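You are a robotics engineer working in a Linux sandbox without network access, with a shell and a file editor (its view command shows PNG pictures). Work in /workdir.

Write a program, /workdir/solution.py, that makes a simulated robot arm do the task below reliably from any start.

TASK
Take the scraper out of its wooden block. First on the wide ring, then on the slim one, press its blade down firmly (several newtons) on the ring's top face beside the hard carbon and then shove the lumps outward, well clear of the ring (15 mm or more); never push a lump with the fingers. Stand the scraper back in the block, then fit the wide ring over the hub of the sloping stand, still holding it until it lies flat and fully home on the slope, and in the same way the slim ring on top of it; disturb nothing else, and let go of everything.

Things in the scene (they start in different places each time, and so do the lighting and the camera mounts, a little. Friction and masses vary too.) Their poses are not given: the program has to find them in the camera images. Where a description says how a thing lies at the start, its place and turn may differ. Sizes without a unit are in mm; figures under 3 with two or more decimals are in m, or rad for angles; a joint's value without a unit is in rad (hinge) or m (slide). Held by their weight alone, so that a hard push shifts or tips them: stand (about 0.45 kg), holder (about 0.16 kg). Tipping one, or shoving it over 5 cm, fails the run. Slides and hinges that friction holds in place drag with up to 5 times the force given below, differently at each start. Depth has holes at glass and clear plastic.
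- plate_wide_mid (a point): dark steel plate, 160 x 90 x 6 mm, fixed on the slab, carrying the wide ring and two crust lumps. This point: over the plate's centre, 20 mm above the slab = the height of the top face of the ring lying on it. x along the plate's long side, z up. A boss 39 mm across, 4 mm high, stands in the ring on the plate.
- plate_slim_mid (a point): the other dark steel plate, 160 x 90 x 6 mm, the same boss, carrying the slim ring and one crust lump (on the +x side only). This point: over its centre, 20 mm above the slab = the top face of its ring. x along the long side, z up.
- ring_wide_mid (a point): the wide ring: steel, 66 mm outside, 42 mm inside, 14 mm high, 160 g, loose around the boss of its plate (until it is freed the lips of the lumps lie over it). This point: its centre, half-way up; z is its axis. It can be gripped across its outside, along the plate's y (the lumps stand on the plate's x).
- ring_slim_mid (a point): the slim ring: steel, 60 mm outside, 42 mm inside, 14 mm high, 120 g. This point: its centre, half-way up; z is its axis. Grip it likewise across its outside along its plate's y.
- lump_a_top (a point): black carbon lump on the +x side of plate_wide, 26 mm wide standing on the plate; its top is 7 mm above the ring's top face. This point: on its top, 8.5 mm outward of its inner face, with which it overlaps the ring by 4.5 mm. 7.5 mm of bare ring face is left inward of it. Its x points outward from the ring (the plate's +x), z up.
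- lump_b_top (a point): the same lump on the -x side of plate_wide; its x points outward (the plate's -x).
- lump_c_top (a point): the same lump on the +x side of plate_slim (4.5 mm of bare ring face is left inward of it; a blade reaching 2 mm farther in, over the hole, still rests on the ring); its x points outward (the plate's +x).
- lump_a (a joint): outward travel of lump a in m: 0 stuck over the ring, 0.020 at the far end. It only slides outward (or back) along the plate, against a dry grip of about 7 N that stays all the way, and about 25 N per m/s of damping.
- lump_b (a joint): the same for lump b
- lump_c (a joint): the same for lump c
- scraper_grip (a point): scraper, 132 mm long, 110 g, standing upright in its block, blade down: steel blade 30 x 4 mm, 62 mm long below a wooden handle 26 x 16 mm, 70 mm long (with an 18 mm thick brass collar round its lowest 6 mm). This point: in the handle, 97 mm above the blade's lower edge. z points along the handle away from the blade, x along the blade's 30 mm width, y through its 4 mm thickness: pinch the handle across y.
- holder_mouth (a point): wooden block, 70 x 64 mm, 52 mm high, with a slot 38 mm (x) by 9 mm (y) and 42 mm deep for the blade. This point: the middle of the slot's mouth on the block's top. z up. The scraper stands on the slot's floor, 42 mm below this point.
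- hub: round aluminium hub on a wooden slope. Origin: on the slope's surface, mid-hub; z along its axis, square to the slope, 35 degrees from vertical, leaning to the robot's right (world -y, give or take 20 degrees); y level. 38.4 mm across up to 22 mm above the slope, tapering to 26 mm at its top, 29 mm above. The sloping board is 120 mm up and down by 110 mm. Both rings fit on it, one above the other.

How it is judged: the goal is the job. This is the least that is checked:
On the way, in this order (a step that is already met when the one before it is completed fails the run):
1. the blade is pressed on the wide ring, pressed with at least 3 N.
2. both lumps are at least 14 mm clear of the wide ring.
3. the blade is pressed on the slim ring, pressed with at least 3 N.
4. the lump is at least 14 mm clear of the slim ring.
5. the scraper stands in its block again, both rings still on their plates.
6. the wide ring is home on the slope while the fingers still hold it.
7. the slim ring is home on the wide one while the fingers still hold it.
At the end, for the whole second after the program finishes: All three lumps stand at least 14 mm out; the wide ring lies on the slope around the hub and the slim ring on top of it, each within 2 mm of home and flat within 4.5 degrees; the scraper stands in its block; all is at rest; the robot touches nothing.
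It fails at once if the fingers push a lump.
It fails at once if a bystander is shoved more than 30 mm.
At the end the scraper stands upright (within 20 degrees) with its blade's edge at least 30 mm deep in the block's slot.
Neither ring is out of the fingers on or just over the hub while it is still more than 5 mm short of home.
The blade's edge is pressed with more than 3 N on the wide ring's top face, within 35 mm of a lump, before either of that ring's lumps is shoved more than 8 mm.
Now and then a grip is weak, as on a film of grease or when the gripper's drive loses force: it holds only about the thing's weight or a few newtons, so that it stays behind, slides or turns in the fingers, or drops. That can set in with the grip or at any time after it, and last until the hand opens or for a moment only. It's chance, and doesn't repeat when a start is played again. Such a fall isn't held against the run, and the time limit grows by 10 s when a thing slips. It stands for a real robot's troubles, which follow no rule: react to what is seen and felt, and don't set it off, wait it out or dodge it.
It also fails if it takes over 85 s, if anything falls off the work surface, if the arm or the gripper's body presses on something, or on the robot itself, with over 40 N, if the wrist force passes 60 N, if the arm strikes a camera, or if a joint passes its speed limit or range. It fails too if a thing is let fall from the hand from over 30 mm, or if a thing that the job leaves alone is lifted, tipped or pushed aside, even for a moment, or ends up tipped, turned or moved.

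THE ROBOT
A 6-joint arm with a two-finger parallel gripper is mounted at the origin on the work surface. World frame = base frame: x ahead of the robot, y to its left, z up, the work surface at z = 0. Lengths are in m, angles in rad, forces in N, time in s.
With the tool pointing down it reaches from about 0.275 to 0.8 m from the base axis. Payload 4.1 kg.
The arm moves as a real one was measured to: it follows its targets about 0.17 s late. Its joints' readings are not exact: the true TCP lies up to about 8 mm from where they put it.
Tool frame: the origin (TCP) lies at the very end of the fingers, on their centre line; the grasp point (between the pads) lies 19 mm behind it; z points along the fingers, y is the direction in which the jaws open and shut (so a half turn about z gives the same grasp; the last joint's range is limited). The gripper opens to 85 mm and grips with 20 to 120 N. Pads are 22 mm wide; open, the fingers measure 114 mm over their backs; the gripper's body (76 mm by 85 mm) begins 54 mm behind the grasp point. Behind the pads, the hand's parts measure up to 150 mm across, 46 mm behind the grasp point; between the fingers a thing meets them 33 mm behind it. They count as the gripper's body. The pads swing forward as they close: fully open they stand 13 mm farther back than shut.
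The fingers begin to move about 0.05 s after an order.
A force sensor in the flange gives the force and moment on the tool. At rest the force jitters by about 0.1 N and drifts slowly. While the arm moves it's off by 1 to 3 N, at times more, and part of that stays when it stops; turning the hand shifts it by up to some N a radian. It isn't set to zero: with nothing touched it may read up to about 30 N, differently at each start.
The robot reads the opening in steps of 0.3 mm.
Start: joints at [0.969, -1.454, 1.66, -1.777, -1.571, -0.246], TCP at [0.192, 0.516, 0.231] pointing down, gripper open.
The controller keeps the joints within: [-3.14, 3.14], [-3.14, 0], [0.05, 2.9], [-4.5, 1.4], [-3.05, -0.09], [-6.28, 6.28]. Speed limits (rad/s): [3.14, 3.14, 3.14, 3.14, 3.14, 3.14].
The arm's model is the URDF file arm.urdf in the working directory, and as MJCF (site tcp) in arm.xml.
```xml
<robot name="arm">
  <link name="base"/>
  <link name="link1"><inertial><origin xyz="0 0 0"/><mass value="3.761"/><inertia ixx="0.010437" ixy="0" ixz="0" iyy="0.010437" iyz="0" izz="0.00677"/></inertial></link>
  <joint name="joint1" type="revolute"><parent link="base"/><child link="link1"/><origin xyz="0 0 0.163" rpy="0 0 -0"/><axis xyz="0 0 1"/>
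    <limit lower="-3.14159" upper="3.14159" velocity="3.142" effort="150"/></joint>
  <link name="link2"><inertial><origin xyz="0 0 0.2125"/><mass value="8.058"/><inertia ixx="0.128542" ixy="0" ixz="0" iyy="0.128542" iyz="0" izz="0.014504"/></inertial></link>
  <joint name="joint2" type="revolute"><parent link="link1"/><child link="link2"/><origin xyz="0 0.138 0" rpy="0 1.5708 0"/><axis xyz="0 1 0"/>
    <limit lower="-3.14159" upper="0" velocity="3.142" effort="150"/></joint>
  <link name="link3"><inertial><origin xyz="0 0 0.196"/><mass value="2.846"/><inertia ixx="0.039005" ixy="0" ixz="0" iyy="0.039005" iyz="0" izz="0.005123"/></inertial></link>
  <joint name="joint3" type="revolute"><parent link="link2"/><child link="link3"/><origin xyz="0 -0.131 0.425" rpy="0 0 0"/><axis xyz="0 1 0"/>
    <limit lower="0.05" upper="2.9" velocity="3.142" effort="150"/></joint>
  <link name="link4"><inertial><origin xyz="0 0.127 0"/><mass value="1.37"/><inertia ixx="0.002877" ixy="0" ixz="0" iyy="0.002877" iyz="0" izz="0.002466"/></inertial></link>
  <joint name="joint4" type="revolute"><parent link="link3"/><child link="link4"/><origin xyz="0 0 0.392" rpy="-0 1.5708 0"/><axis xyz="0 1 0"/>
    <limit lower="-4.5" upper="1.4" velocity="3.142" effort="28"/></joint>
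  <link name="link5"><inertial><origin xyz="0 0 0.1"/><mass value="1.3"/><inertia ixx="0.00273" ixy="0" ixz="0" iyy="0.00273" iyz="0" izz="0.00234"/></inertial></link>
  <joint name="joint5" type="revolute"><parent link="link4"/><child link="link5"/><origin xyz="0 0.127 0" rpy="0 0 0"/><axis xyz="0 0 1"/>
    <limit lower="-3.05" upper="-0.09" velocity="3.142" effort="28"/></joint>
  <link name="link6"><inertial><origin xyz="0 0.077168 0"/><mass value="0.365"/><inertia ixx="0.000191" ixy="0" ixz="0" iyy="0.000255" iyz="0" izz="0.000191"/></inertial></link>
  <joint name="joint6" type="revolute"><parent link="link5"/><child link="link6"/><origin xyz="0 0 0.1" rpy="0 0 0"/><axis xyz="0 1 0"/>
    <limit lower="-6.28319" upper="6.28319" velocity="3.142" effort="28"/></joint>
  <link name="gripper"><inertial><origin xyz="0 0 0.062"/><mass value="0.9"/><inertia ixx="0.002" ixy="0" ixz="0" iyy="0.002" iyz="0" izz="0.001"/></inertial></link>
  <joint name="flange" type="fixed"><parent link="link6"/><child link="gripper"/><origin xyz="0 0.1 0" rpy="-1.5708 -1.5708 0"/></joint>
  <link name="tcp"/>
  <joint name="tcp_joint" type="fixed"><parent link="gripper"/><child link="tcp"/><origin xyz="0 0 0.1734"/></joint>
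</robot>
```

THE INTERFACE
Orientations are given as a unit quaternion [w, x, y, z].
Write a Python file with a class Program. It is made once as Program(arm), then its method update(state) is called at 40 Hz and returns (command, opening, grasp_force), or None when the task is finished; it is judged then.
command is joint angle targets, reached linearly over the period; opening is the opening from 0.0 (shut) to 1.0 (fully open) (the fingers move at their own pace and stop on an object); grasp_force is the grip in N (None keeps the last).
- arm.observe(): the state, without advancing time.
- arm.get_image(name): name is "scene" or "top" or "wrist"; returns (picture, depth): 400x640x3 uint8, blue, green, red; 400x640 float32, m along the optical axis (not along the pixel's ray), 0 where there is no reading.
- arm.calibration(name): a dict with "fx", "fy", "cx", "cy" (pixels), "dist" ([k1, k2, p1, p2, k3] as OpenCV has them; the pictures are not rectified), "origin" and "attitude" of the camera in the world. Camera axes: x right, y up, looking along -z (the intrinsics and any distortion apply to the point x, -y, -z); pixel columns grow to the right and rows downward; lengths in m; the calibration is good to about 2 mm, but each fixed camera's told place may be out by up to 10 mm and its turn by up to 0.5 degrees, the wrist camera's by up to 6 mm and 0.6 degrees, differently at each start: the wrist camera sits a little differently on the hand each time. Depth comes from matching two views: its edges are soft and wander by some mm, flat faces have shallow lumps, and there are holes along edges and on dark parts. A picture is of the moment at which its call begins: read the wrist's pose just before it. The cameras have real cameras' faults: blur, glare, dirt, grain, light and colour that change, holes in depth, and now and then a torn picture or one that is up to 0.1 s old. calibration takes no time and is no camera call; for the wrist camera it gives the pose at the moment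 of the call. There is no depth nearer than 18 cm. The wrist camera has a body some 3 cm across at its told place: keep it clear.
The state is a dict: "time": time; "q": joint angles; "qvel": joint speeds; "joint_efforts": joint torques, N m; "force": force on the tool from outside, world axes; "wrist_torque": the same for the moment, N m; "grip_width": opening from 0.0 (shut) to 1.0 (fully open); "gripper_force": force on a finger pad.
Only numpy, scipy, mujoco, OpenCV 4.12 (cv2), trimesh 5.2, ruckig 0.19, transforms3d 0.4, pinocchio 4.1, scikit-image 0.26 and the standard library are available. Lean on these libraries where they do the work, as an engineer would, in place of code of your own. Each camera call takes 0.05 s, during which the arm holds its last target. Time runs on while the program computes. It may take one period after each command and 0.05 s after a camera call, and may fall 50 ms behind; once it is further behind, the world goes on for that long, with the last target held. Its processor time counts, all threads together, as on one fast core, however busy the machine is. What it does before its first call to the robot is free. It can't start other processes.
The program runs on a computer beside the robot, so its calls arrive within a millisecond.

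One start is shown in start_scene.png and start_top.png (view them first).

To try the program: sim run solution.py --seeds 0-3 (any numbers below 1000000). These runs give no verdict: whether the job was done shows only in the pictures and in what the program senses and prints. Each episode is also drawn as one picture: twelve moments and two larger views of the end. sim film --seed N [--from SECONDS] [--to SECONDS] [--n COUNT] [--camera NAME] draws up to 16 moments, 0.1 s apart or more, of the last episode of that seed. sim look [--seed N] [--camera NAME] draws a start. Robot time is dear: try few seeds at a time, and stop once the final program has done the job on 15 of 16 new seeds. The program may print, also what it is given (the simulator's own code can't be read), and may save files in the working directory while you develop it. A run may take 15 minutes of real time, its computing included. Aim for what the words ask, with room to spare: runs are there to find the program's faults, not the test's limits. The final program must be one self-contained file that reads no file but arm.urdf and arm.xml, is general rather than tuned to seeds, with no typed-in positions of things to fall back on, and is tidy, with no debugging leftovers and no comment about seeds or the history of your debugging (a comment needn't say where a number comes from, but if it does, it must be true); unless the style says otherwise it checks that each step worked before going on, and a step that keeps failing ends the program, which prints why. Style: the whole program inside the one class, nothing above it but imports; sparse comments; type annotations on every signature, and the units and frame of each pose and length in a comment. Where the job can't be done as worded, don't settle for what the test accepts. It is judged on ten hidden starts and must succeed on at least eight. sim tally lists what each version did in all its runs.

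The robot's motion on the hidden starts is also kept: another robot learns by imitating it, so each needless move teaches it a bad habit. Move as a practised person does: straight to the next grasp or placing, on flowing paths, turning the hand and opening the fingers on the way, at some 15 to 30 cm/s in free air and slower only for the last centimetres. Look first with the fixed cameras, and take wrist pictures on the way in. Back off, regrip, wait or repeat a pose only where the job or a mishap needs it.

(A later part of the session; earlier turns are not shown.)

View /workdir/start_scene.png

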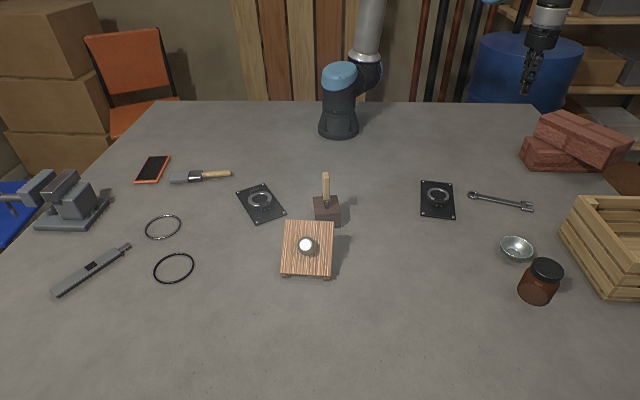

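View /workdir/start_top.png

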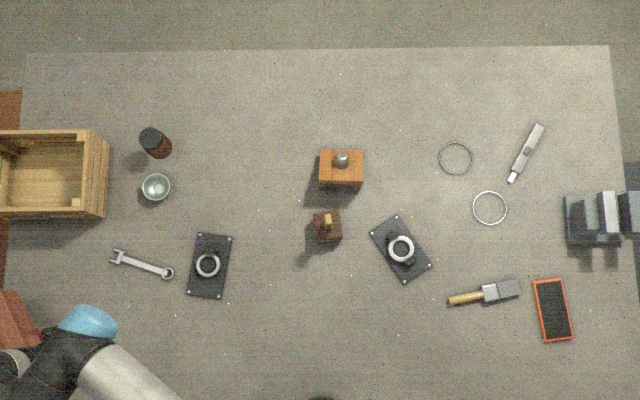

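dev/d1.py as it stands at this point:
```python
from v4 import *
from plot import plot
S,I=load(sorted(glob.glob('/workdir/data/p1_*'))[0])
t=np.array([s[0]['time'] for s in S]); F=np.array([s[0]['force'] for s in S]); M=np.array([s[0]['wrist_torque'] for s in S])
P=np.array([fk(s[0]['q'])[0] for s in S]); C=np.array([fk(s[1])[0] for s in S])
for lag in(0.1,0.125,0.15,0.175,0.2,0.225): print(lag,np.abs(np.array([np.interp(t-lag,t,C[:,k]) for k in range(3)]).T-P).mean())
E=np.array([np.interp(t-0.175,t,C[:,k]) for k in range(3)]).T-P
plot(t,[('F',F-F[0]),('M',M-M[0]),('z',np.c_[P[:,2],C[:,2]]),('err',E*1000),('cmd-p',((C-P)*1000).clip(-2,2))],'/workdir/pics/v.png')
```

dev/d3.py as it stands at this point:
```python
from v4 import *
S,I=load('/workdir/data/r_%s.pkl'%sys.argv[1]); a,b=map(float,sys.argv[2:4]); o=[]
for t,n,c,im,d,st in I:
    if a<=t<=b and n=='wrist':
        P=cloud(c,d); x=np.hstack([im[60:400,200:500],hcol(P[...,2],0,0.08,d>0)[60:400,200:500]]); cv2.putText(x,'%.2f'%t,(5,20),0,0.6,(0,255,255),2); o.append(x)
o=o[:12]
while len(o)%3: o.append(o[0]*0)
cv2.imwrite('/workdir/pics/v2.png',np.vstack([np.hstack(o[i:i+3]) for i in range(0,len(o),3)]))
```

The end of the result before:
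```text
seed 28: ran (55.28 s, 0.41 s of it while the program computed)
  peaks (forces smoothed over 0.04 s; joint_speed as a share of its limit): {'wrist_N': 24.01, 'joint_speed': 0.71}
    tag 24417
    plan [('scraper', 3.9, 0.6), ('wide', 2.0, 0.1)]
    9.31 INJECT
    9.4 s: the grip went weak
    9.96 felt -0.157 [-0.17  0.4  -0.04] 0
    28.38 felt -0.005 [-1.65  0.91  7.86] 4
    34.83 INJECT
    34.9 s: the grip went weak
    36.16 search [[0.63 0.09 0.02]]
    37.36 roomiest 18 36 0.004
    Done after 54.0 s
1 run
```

```bash
cd /workdir; grep -v '#DEV' dev/src.py > solution.py; python3 -m pyflakes solution.py 2>&1 | head; awk 'length>120{print FILENAME": "FNR}' solution.py; grep -n -i -E 'note|seed|debug|pickle|open\(' solution.py; python3 - <<'E'
import ast,re
src=open('solution.py').read(); t=ast.parse(src)
print([type(n).__name__ for n in t.body])
for f in ast.walk(t):
    if isinstance(f,ast.FunctionDef):
        if f.returns is None or any(a.annotation is None and a.arg!='self' for a in f.args.args): print('annot',f.name)
        if len(re.findall(r'\b'+f.name+r'\b',src))<2: print('unused',f.name)
        st={n.id for n in ast.walk(f) if isinstance(n,ast.Name) and isinstance(n.ctx,ast.Store)}|{a.arg for a in f.args.args}
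        ld={n.id for n in ast.walk(f) if isinstance(n,ast.Name) and isinstance(n.ctx,ast.Load)}
        if st-ld-{'_','self'}: print(f.name,st-ld)
for a in set(re.findall(r'self\.(\w+)',src))|set(re.findall(r'\b[A-Z_]{3,}\b',src)):
    if len(re.findall(r'\b'+a+r'\b',src))<2: print('once',a)
E
tail -25 solution.py; sim run solution.py --seeds 100-103
```

```text
['ImportFrom', 'ImportFrom', 'ImportFrom', 'Import', 'Import', 'Import', 'ImportFrom', 'ImportFrom', 'ClassDef']
unused __init__
unused update
once MORPH_ELLIPSE
once MORPH_OPEN
once INTER_LINEAR
once TM_SQDIFF
        design = np.c_[points[:, :2], np.ones(len(points))]
        error = points[:, 2] - np.median(points[:, 2])
        for tolerance in tolerances:
            keep = abs(error) < tolerance
            a, b, c = fit = np.linalg.lstsq(design[keep], points[keep, 2], rcond=None)[0]
            error = points[:, 2] - design @ fit
        scale = np.linalg.norm([a, b, 1])
        return np.array([-a, -b, 1]) / scale, c / scale, float(keep.mean())

    @staticmethod
    def polyline(corners: Sequence[Sequence[float]], step: float) -> np.ndarray:
        """An outline as short segments (n, 2, 3), m; seen from the camera, the inside lies to their left."""
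        parts = []
        for a, b in zip(np.array(corners[:-1], float), np.array(corners[1:], float)):
            chain = np.linspace(a, b, max(2, round(np.linalg.norm(b - a) / step) + 1))
            parts.append(np.stack([chain[:-1], chain[1:]], 1))
        return np.concatenate(parts)

    def rectangle(self, x: float, y: float, z: float, step: float) -> np.ndarray:
        return self.polyline([(x, y, z), (-x, y, z), (-x, -y, z), (x, -y, z), (x, y, z)], step)

    def circle(self, radius: float, z: float) -> np.ndarray:
        angles = np.linspace(0, 2 * np.pi, 65)
        chain = np.c_[radius * np.cos(angles), radius * np.sin(angles), np.full(65, z)]
        return np.stack([chain[:-1], chain[1:]], 1)
seed 100: ran (43.18 s, 0.41 s of it while the program computed)
  peaks (forces smoothed over 0.04 s; joint_speed as a share of its limit): {'wrist_N': 23.83, 'joint_speed': 0.46}
  printed:
    28.0 s: the grip went weak
    Done after 41.9 s
seed 101: ran (42.07 s, 0.42 s of it while the program computed)
  peaks (forces smoothed over 0.04 s; joint_speed as a share of its limit): {'wrist_N': 24.28, 'joint_speed': 0.53}
  printed:
    Done after 40.8 s
seed 102: ran (41.19 s, 0.42 s of it while the program computed)
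  peaks (forces smoothed over 0.04 s; joint_speed as a share of its limit): {'wrist_N': 24.35, 'joint_speed': 0.54}
  printed:
    Done after 39.9 s
seed 103: ran (43.93 s, 0.42 s of it while the program computed)
  peaks (forces smoothed over 0.04 s; joint_speed as a share of its limit): {'wrist_N': 23.97, 'joint_speed': 0.49}
  printed:
    Done after 42.6 s
seed 100 drawn, picture: /workdir/pics/film_83_100.png
seed 101 drawn, picture: /workdir/pics/film_83_101.png
seed 102 drawn, picture: /workdir/pics/film_83_102.png
seed 103 drawn, picture: /workdir/pics/film_83_103.png
4 run
```

View /workdir/pics/film_83_100.png

```bash
cd /workdir; sim run solution.py --seeds 104-107
```

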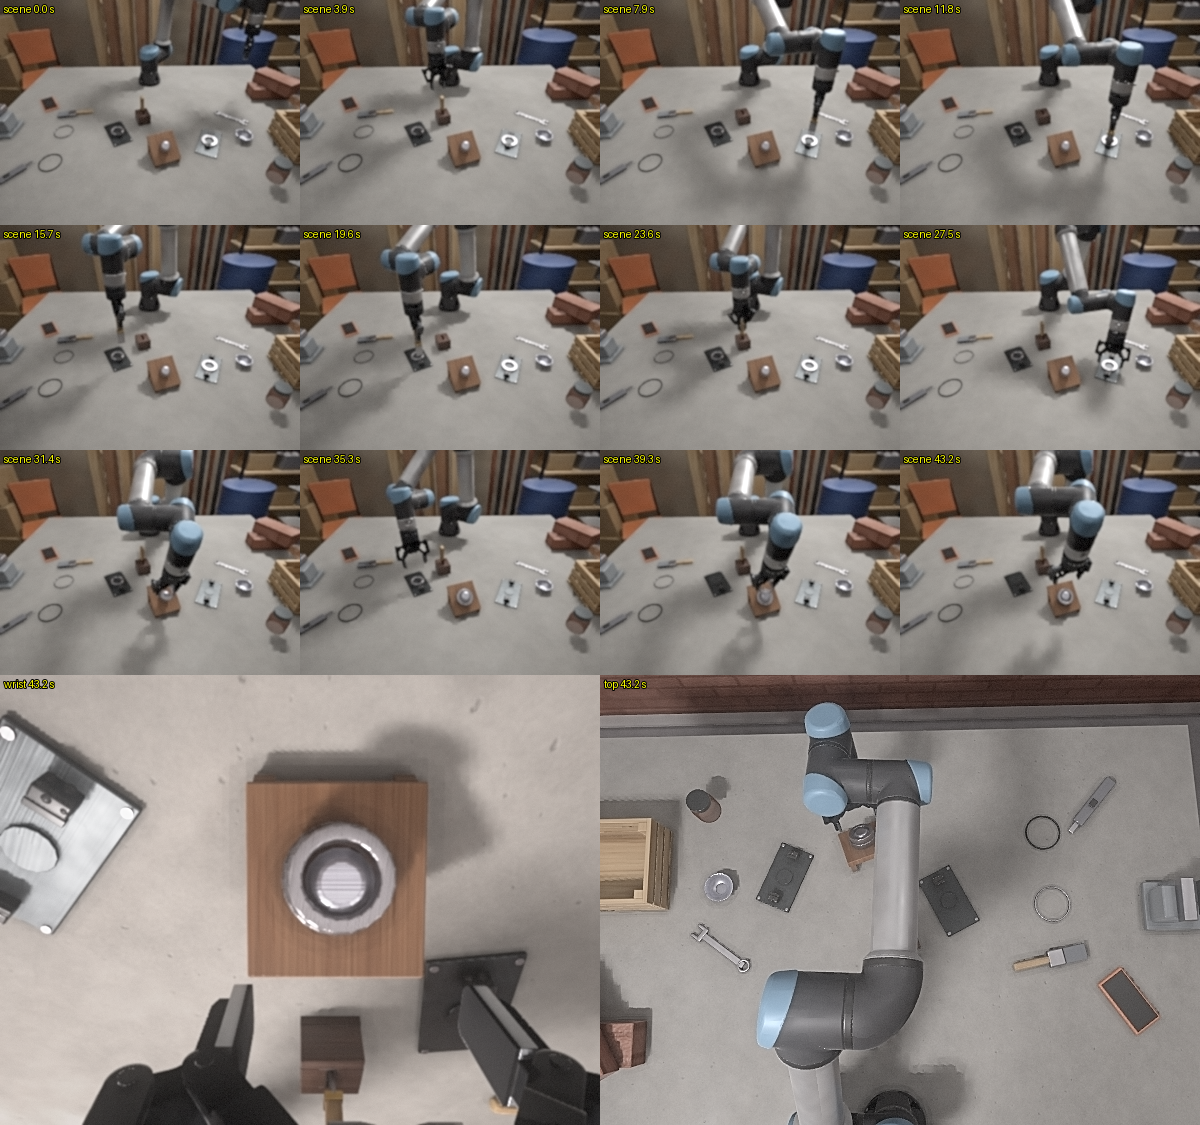

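```text
seed 104: ran (45.47 s, 0.42 s of it while the program computed)
  peaks (forces smoothed over 0.04 s; joint_speed as a share of its limit): {'wrist_N': 24.56, 'joint_speed': 0.56}
  printed:
    6.1 s: the grip went weak
    Done after 44.2 s
seed 105: ran (43.63 s, 0.41 s of it while the program computed)
  peaks (forces smoothed over 0.04 s; joint_speed as a share of its limit): {'wrist_N': 23.97, 'joint_speed': 0.51}
  printed:
    Done after 42.3 s
seed 106: ran (42.02 s, 0.42 s of it while the program computed)
  peaks (forces smoothed over 0.04 s; joint_speed as a share of its limit): {'wrist_N': 23.81, 'joint_speed': 0.56}
  printed:
    Done after 40.7 s
seed 107: ran (43.89 s, 0.42 s of it while the program computed)
  peaks (forces smoothed over 0.04 s; joint_speed as a share of its limit): {'wrist_N': 24.28, 'joint_speed': 0.5}
  printed:
    5.5 s: the grip went weak
    Done after 42.6 s
seed 104 drawn, picture: /workdir/pics/film_87_104.png
seed 105 drawn, picture: /workdir/pics/film_87_105.png
seed 106 drawn, picture: /workdir/pics/film_87_106.png
seed 107 drawn, picture: /workdir/pics/film_87_107.png
4 run
```

```bash
cd /workdir; sim run solution.py --seeds 108-111
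```

```text
seed 108: ran (43.44 s, 0.42 s of it while the program computed)
  peaks (forces smoothed over 0.04 s; joint_speed as a share of its limit): {'wrist_N': 24.38, 'joint_speed': 0.47}
  printed:
    28.0 s: the grip went weak
    Done after 42.1 s
seed 109: ran (43.58 s, 0.41 s of it while the program computed)
  peaks (forces smoothed over 0.04 s; joint_speed as a share of its limit): {'wrist_N': 24.82, 'joint_speed': 0.56}
  printed:
    5.0 s: the grip went weak
    Done after 42.3 s
seed 110: ran (42.23 s, 0.4 s of it while the program computed)
  peaks (forces smoothed over 0.04 s; joint_speed as a share of its limit): {'wrist_N': 24.96, 'joint_speed': 0.52}
  printed:
    26.8 s: the grip went weak
    Done after 40.9 s
seed 111: ran (42.29 s, 0.42 s of it while the program computed)
  peaks (forces smoothed over 0.04 s; joint_speed as a share of its limit): {'wrist_N': 23.8, 'joint_speed': 0.53}
  printed:
    Done after 41.0 s
seed 108 drawn, picture: /workdir/pics/film_91_108.png
seed 109 drawn, picture: /workdir/pics/film_91_109.png
seed 110 drawn, picture: /workdir/pics/film_91_110.png
seed 111 drawn, picture: /workdir/pics/film_91_111.png
4 run
```

```bash
cd /workdir; sim run solution.py --seeds 112-115; python3 - <<'E'
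import cv2,glob,numpy as np
T=[]
for s in range(100,116):
    im=cv2.imread(sorted(glob.glob(f'pics/film_*_{s}.png'))[-1]); a=cv2.resize(im[675:,:600],(480,360)); cv2.putText(a,str(s),(380,25),0,.8,(0,0,255),2); T.append(a)
cv2.imwrite('pics/v.png',np.vstack([np.hstack(T[i:i+4]) for i in range(0,16,4)]))
T=[]
for s in range(100,116):
    im=cv2.imread(sorted(glob.glob(f'pics/film_*_{s}.png'))[-1]); a=np.hstack([im[50:225,:300],im[500:675,900:]]); cv2.putText(a,str(s),(5,25),0,.8,(0,0,255),2); T.append(a)
T+=[T[0]*0]*2
cv2.imwrite('pics/v2.png',np.vstack([np.hstack(T[i:i+3]) for i in range(0,18,3)]))
E
```

View /workdir/pics/v.png

View /workdir/pics/v2.png

```text
seed 112: ran (43.23 s, 0.41 s of it while the program computed)
  peaks (forces smoothed over 0.04 s; joint_speed as a share of its limit): {'wrist_N': 23.43, 'joint_speed': 0.56}
  printed:
    Done after 41.9 s
seed 113: ran (42.73 s, 0.41 s of it while the program computed)
  peaks (forces smoothed over 0.04 s; joint_speed as a share of its limit): {'wrist_N': 24.24, 'joint_speed': 0.53}
  printed:
    Done after 41.4 s
seed 114: ran (49.84 s, 0.42 s of it while the program computed)
  peaks (forces smoothed over 0.04 s; joint_speed as a share of its limit): {'wrist_N': 23.27, 'joint_speed': 0.77}
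  printed:
    35.8 s: the grip went weak
    37.4 s: the grip went weak
    Done after 48.5 s
seed 115: ran (43.03 s, 0.4 s of it while the program computed)
  peaks (forces smoothed over 0.04 s; joint_speed as a share of its limit): {'wrist_N': 24.4, 'joint_speed': 0.58}
  printed:
    Done after 41.7 s
seed 112 drawn, picture: /workdir/pics/film_95_112.png
seed 113 drawn, picture: /workdir/pics/film_95_113.png
seed 114 drawn, picture: /workdir/pics/film_95_114.png
seed 115 drawn, picture: /workdir/pics/film_95_115.png
4 run
```

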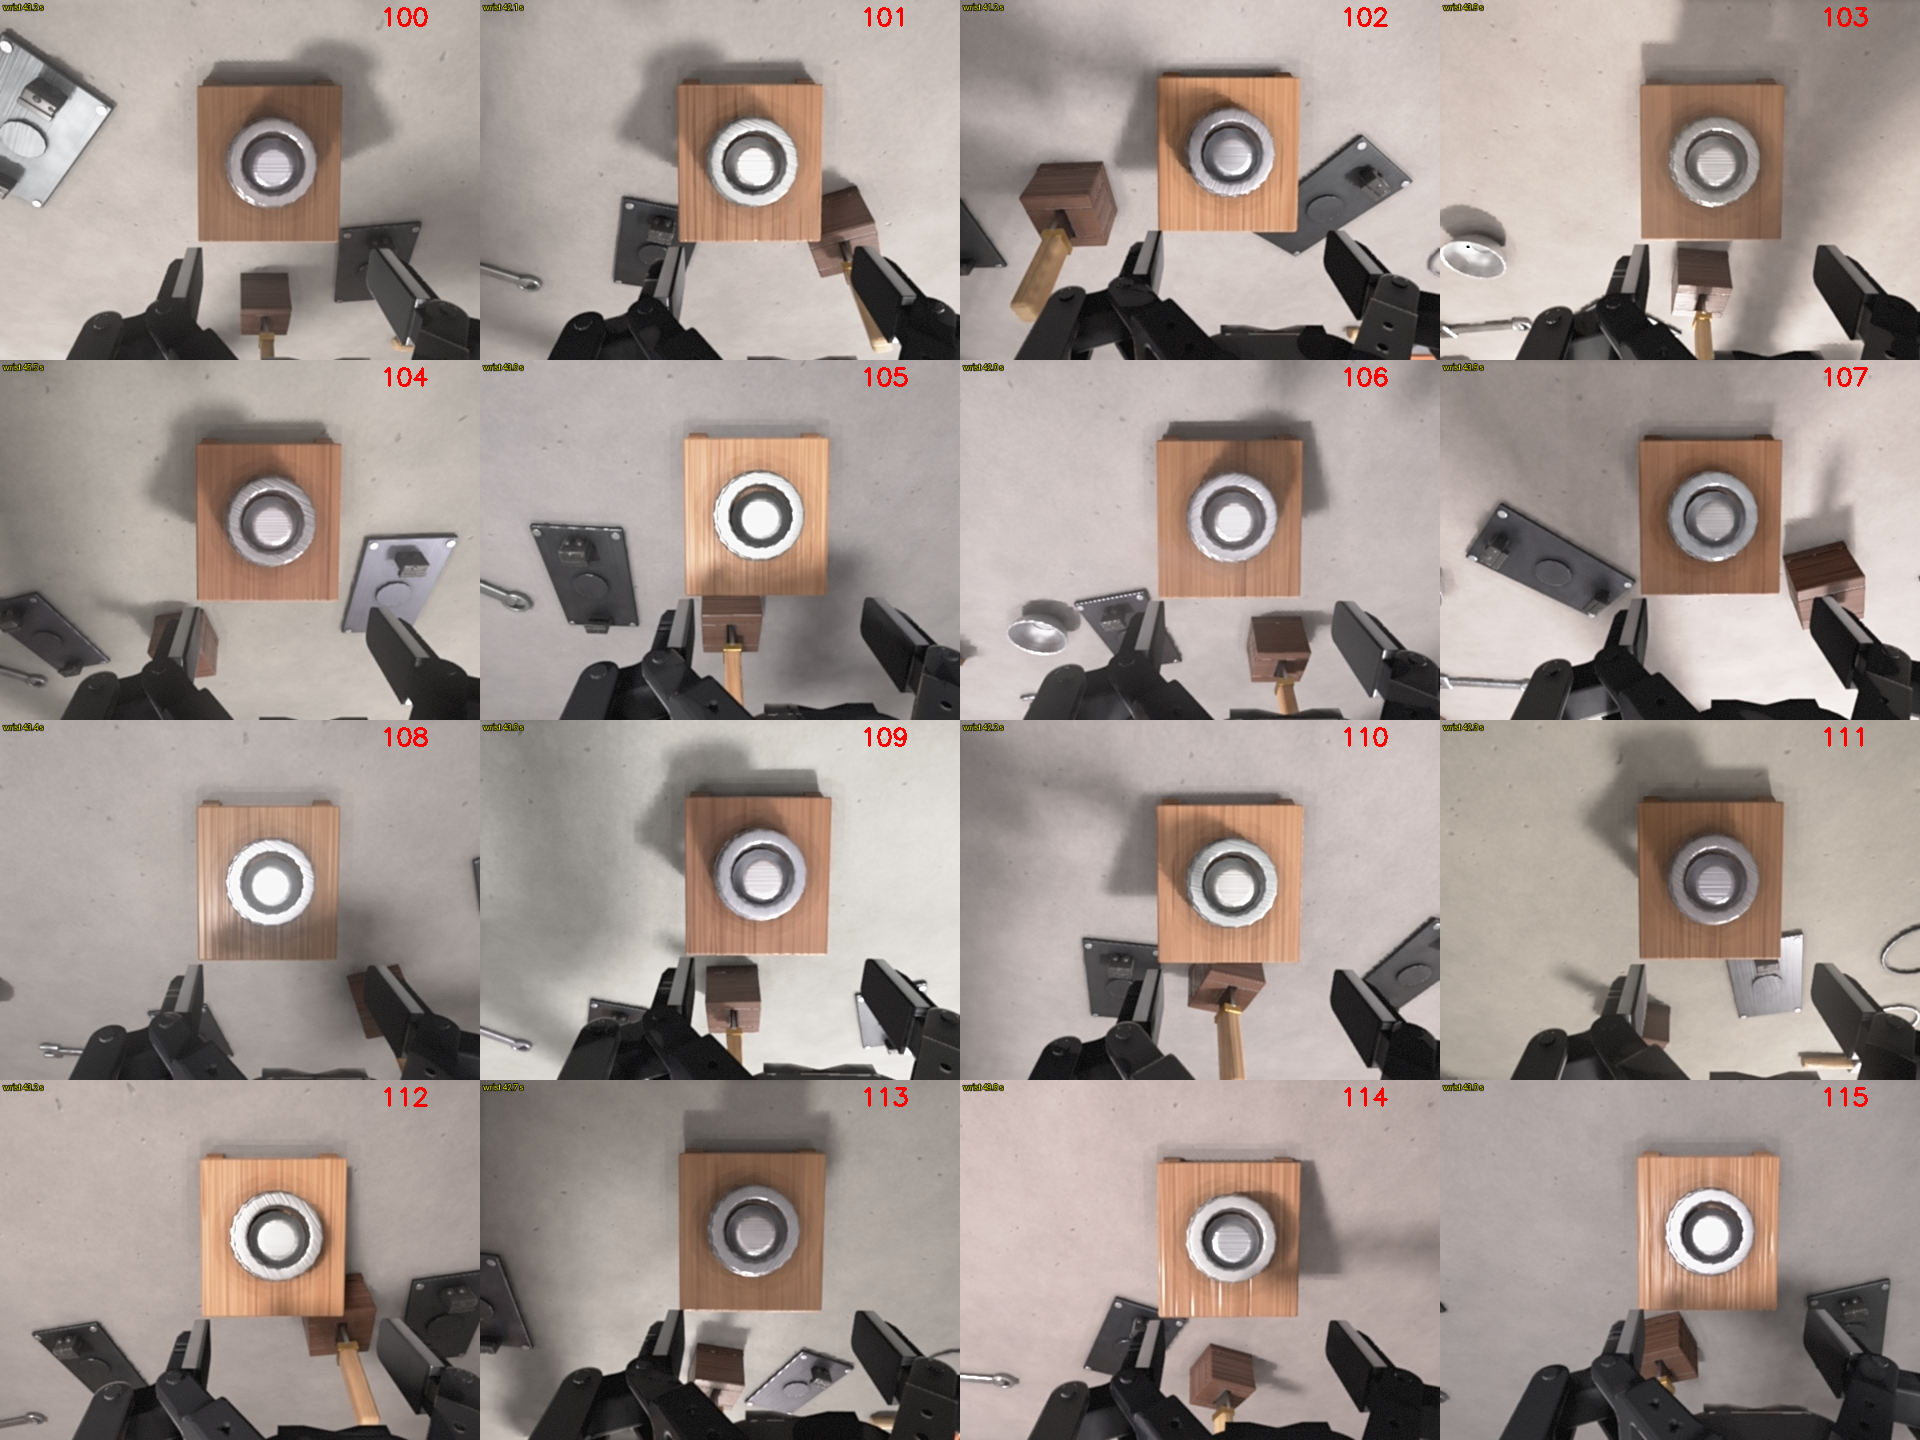

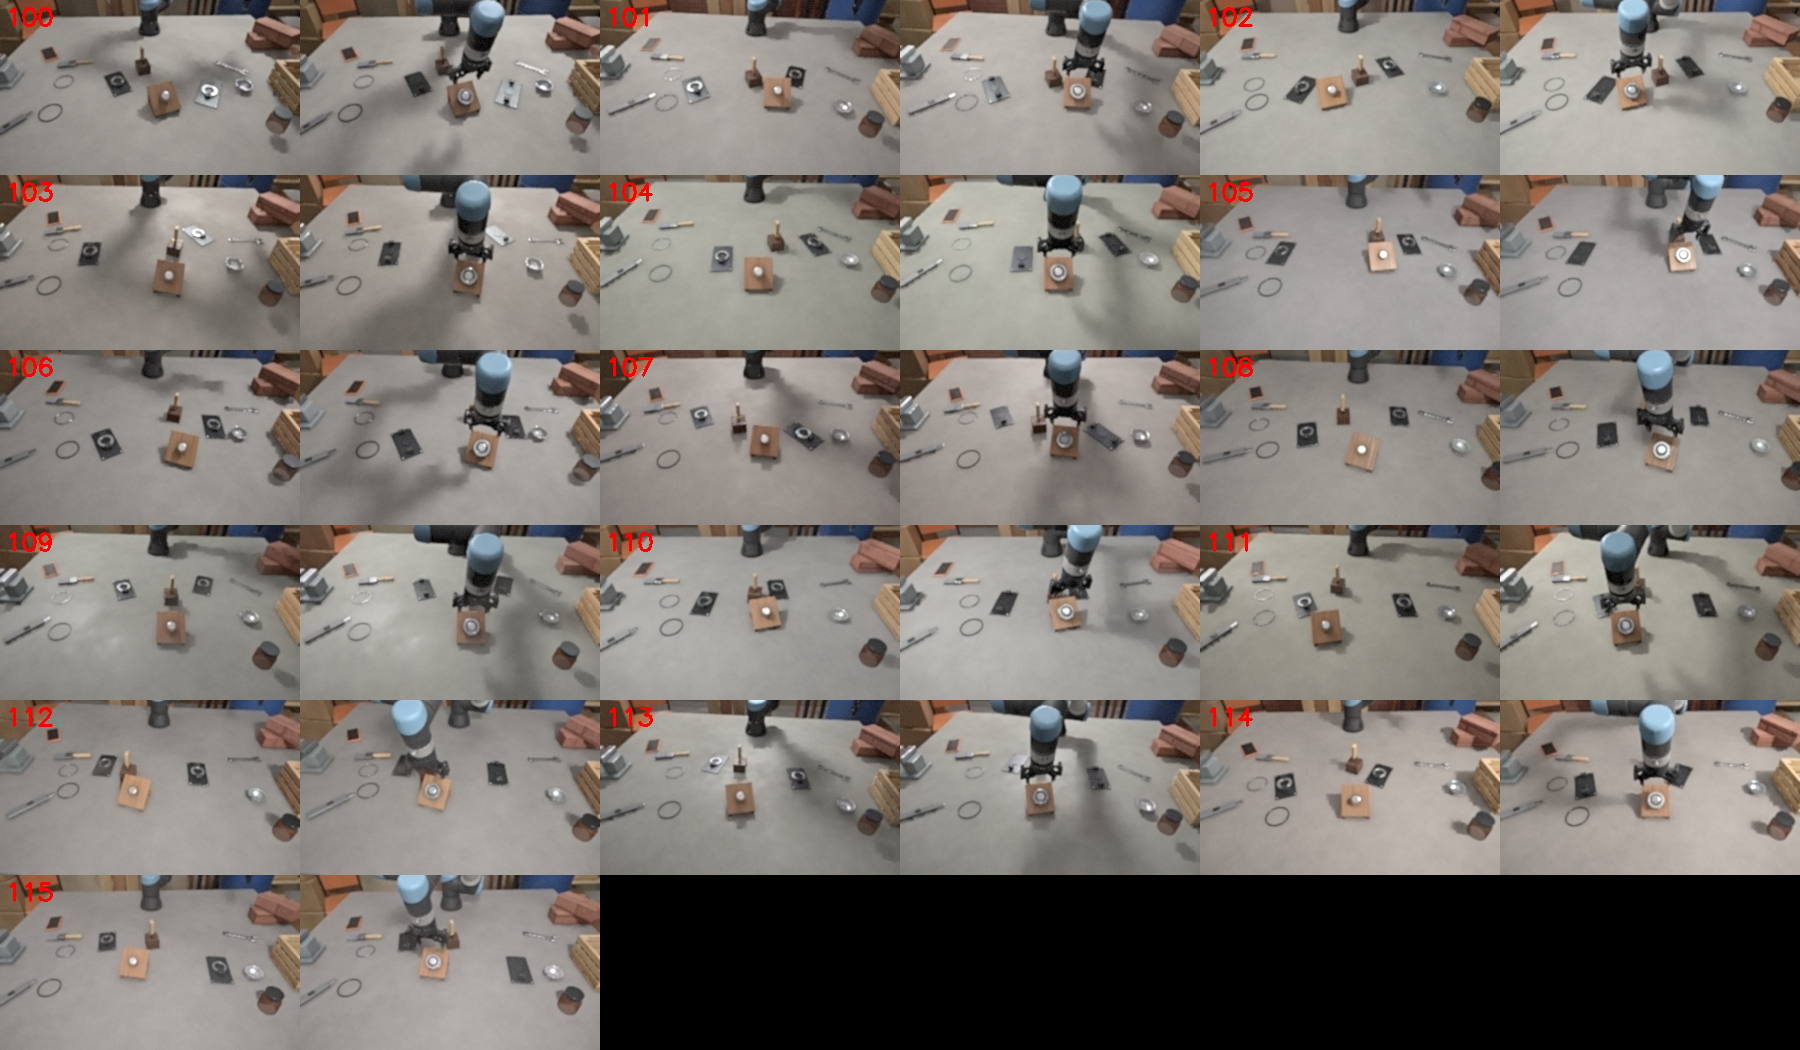

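```bash
cd /workdir; sim film --seed 114 --from 35.2 --to 44 --n 16 --camera wrist; sim tally | tail -30; grep -v '#DEV' dev/src.py | cmp - solution.py; wc -l solution.py
```

```text
picture: /workdir/pics/part_2_114.png
versions 1-5: 28 runs
version 6, dev/logged.py: 4 runs, on seeds 0-3; peak wrist force 25 N, highest fall 1 mm, largest shift of a thing to be left alone 0 mm
version 7, dev/logged.py: 4 runs, on seeds 0-3; peak wrist force 25 N, highest fall 53 mm, largest shift of a thing to be left alone 0 mm
version 8, dev/logged.py: 8 runs, on seeds 4-11; peak wrist force 66 N, highest fall 81 mm, largest shift of a thing to be left alone 0 mm
version 9, dev/logged.py: 4 runs, on seeds 4-5,7,10; peak wrist force 24 N, highest fall 70 mm, largest shift of a thing to be left alone 0 mm
version 10, dev/logged.py: 8 runs, on seeds 12-19; peak wrist force 25 N, highest fall 0 mm, largest shift of a thing to be left alone 0 mm
version 11, dev/hard.py: 1 runs, on seeds 0; peak wrist force 46 N, highest fall 0 mm, largest shift of a thing to be left alone 0 mm
version 12, dev/logged.py: 4 runs, on seeds 12-15; peak wrist force 25 N, highest fall 52 mm, largest shift of a thing to be left alone 0 mm
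version 13, dev/logged.py: 3 runs, on seeds 0,14-15; peak wrist force 25 N, highest fall 61 mm, largest shift of a thing to be left alone 0 mm
version 14, dev/logged.py: 8 runs, on seeds 20-27; peak wrist force 43 N, highest fall 114 mm, largest shift of a thing to be left alone 0 mm
version 15, dev/logged.py: 6 runs, on seeds 20,26,28-31; peak wrist force 24 N, highest fall 91 mm, largest shift of a thing to be left alone 0 mm
version 16, dev/logged.py: 1 runs, on seeds 28; peak wrist force 24 N, highest fall 38 mm, largest shift of a thing to be left alone 0 mm
version 17, solution.py as it stands: 16 runs, on seeds 100-115; peak wrist force 25 N, highest fall 0 mm, largest shift of a thing to be left alone 0 mm
1336 solution.py
```

View /workdir/pics/part_2_114.png

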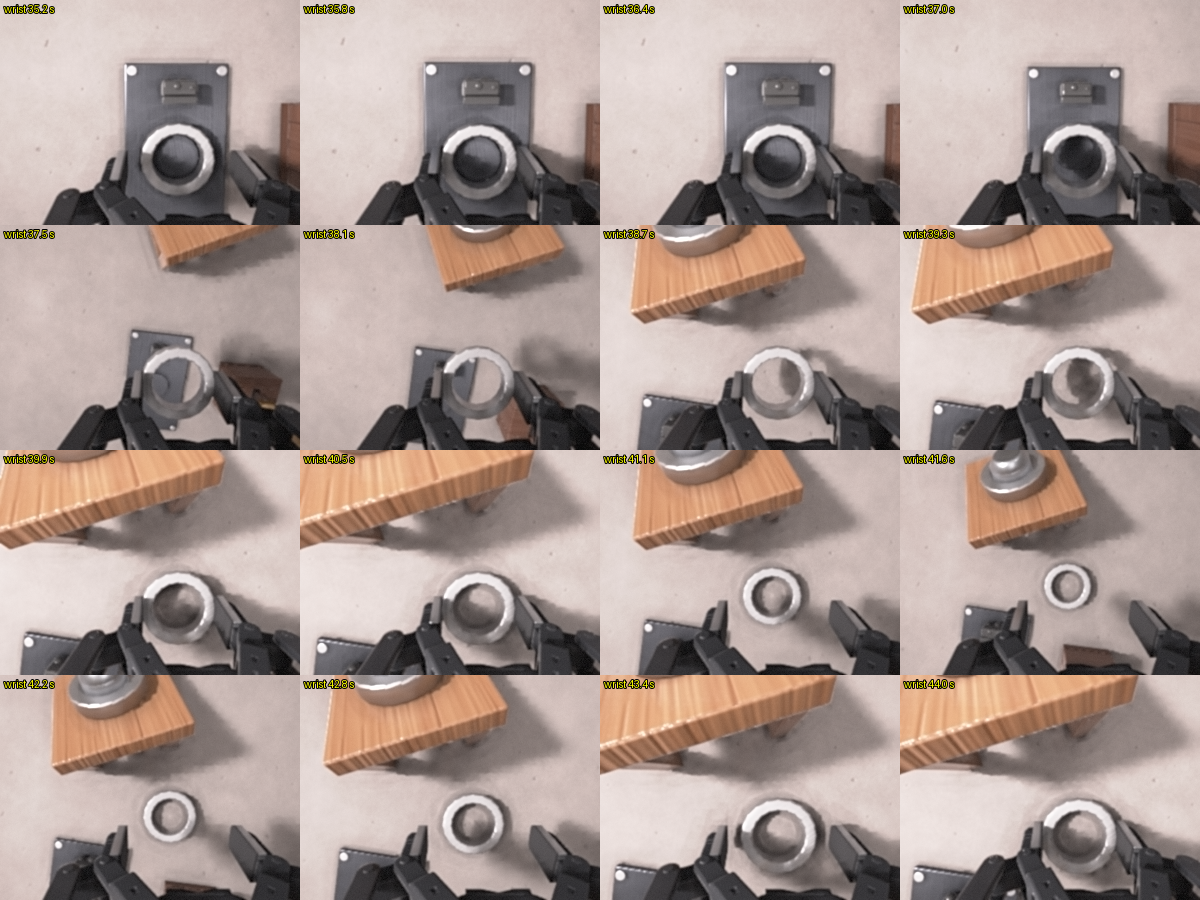

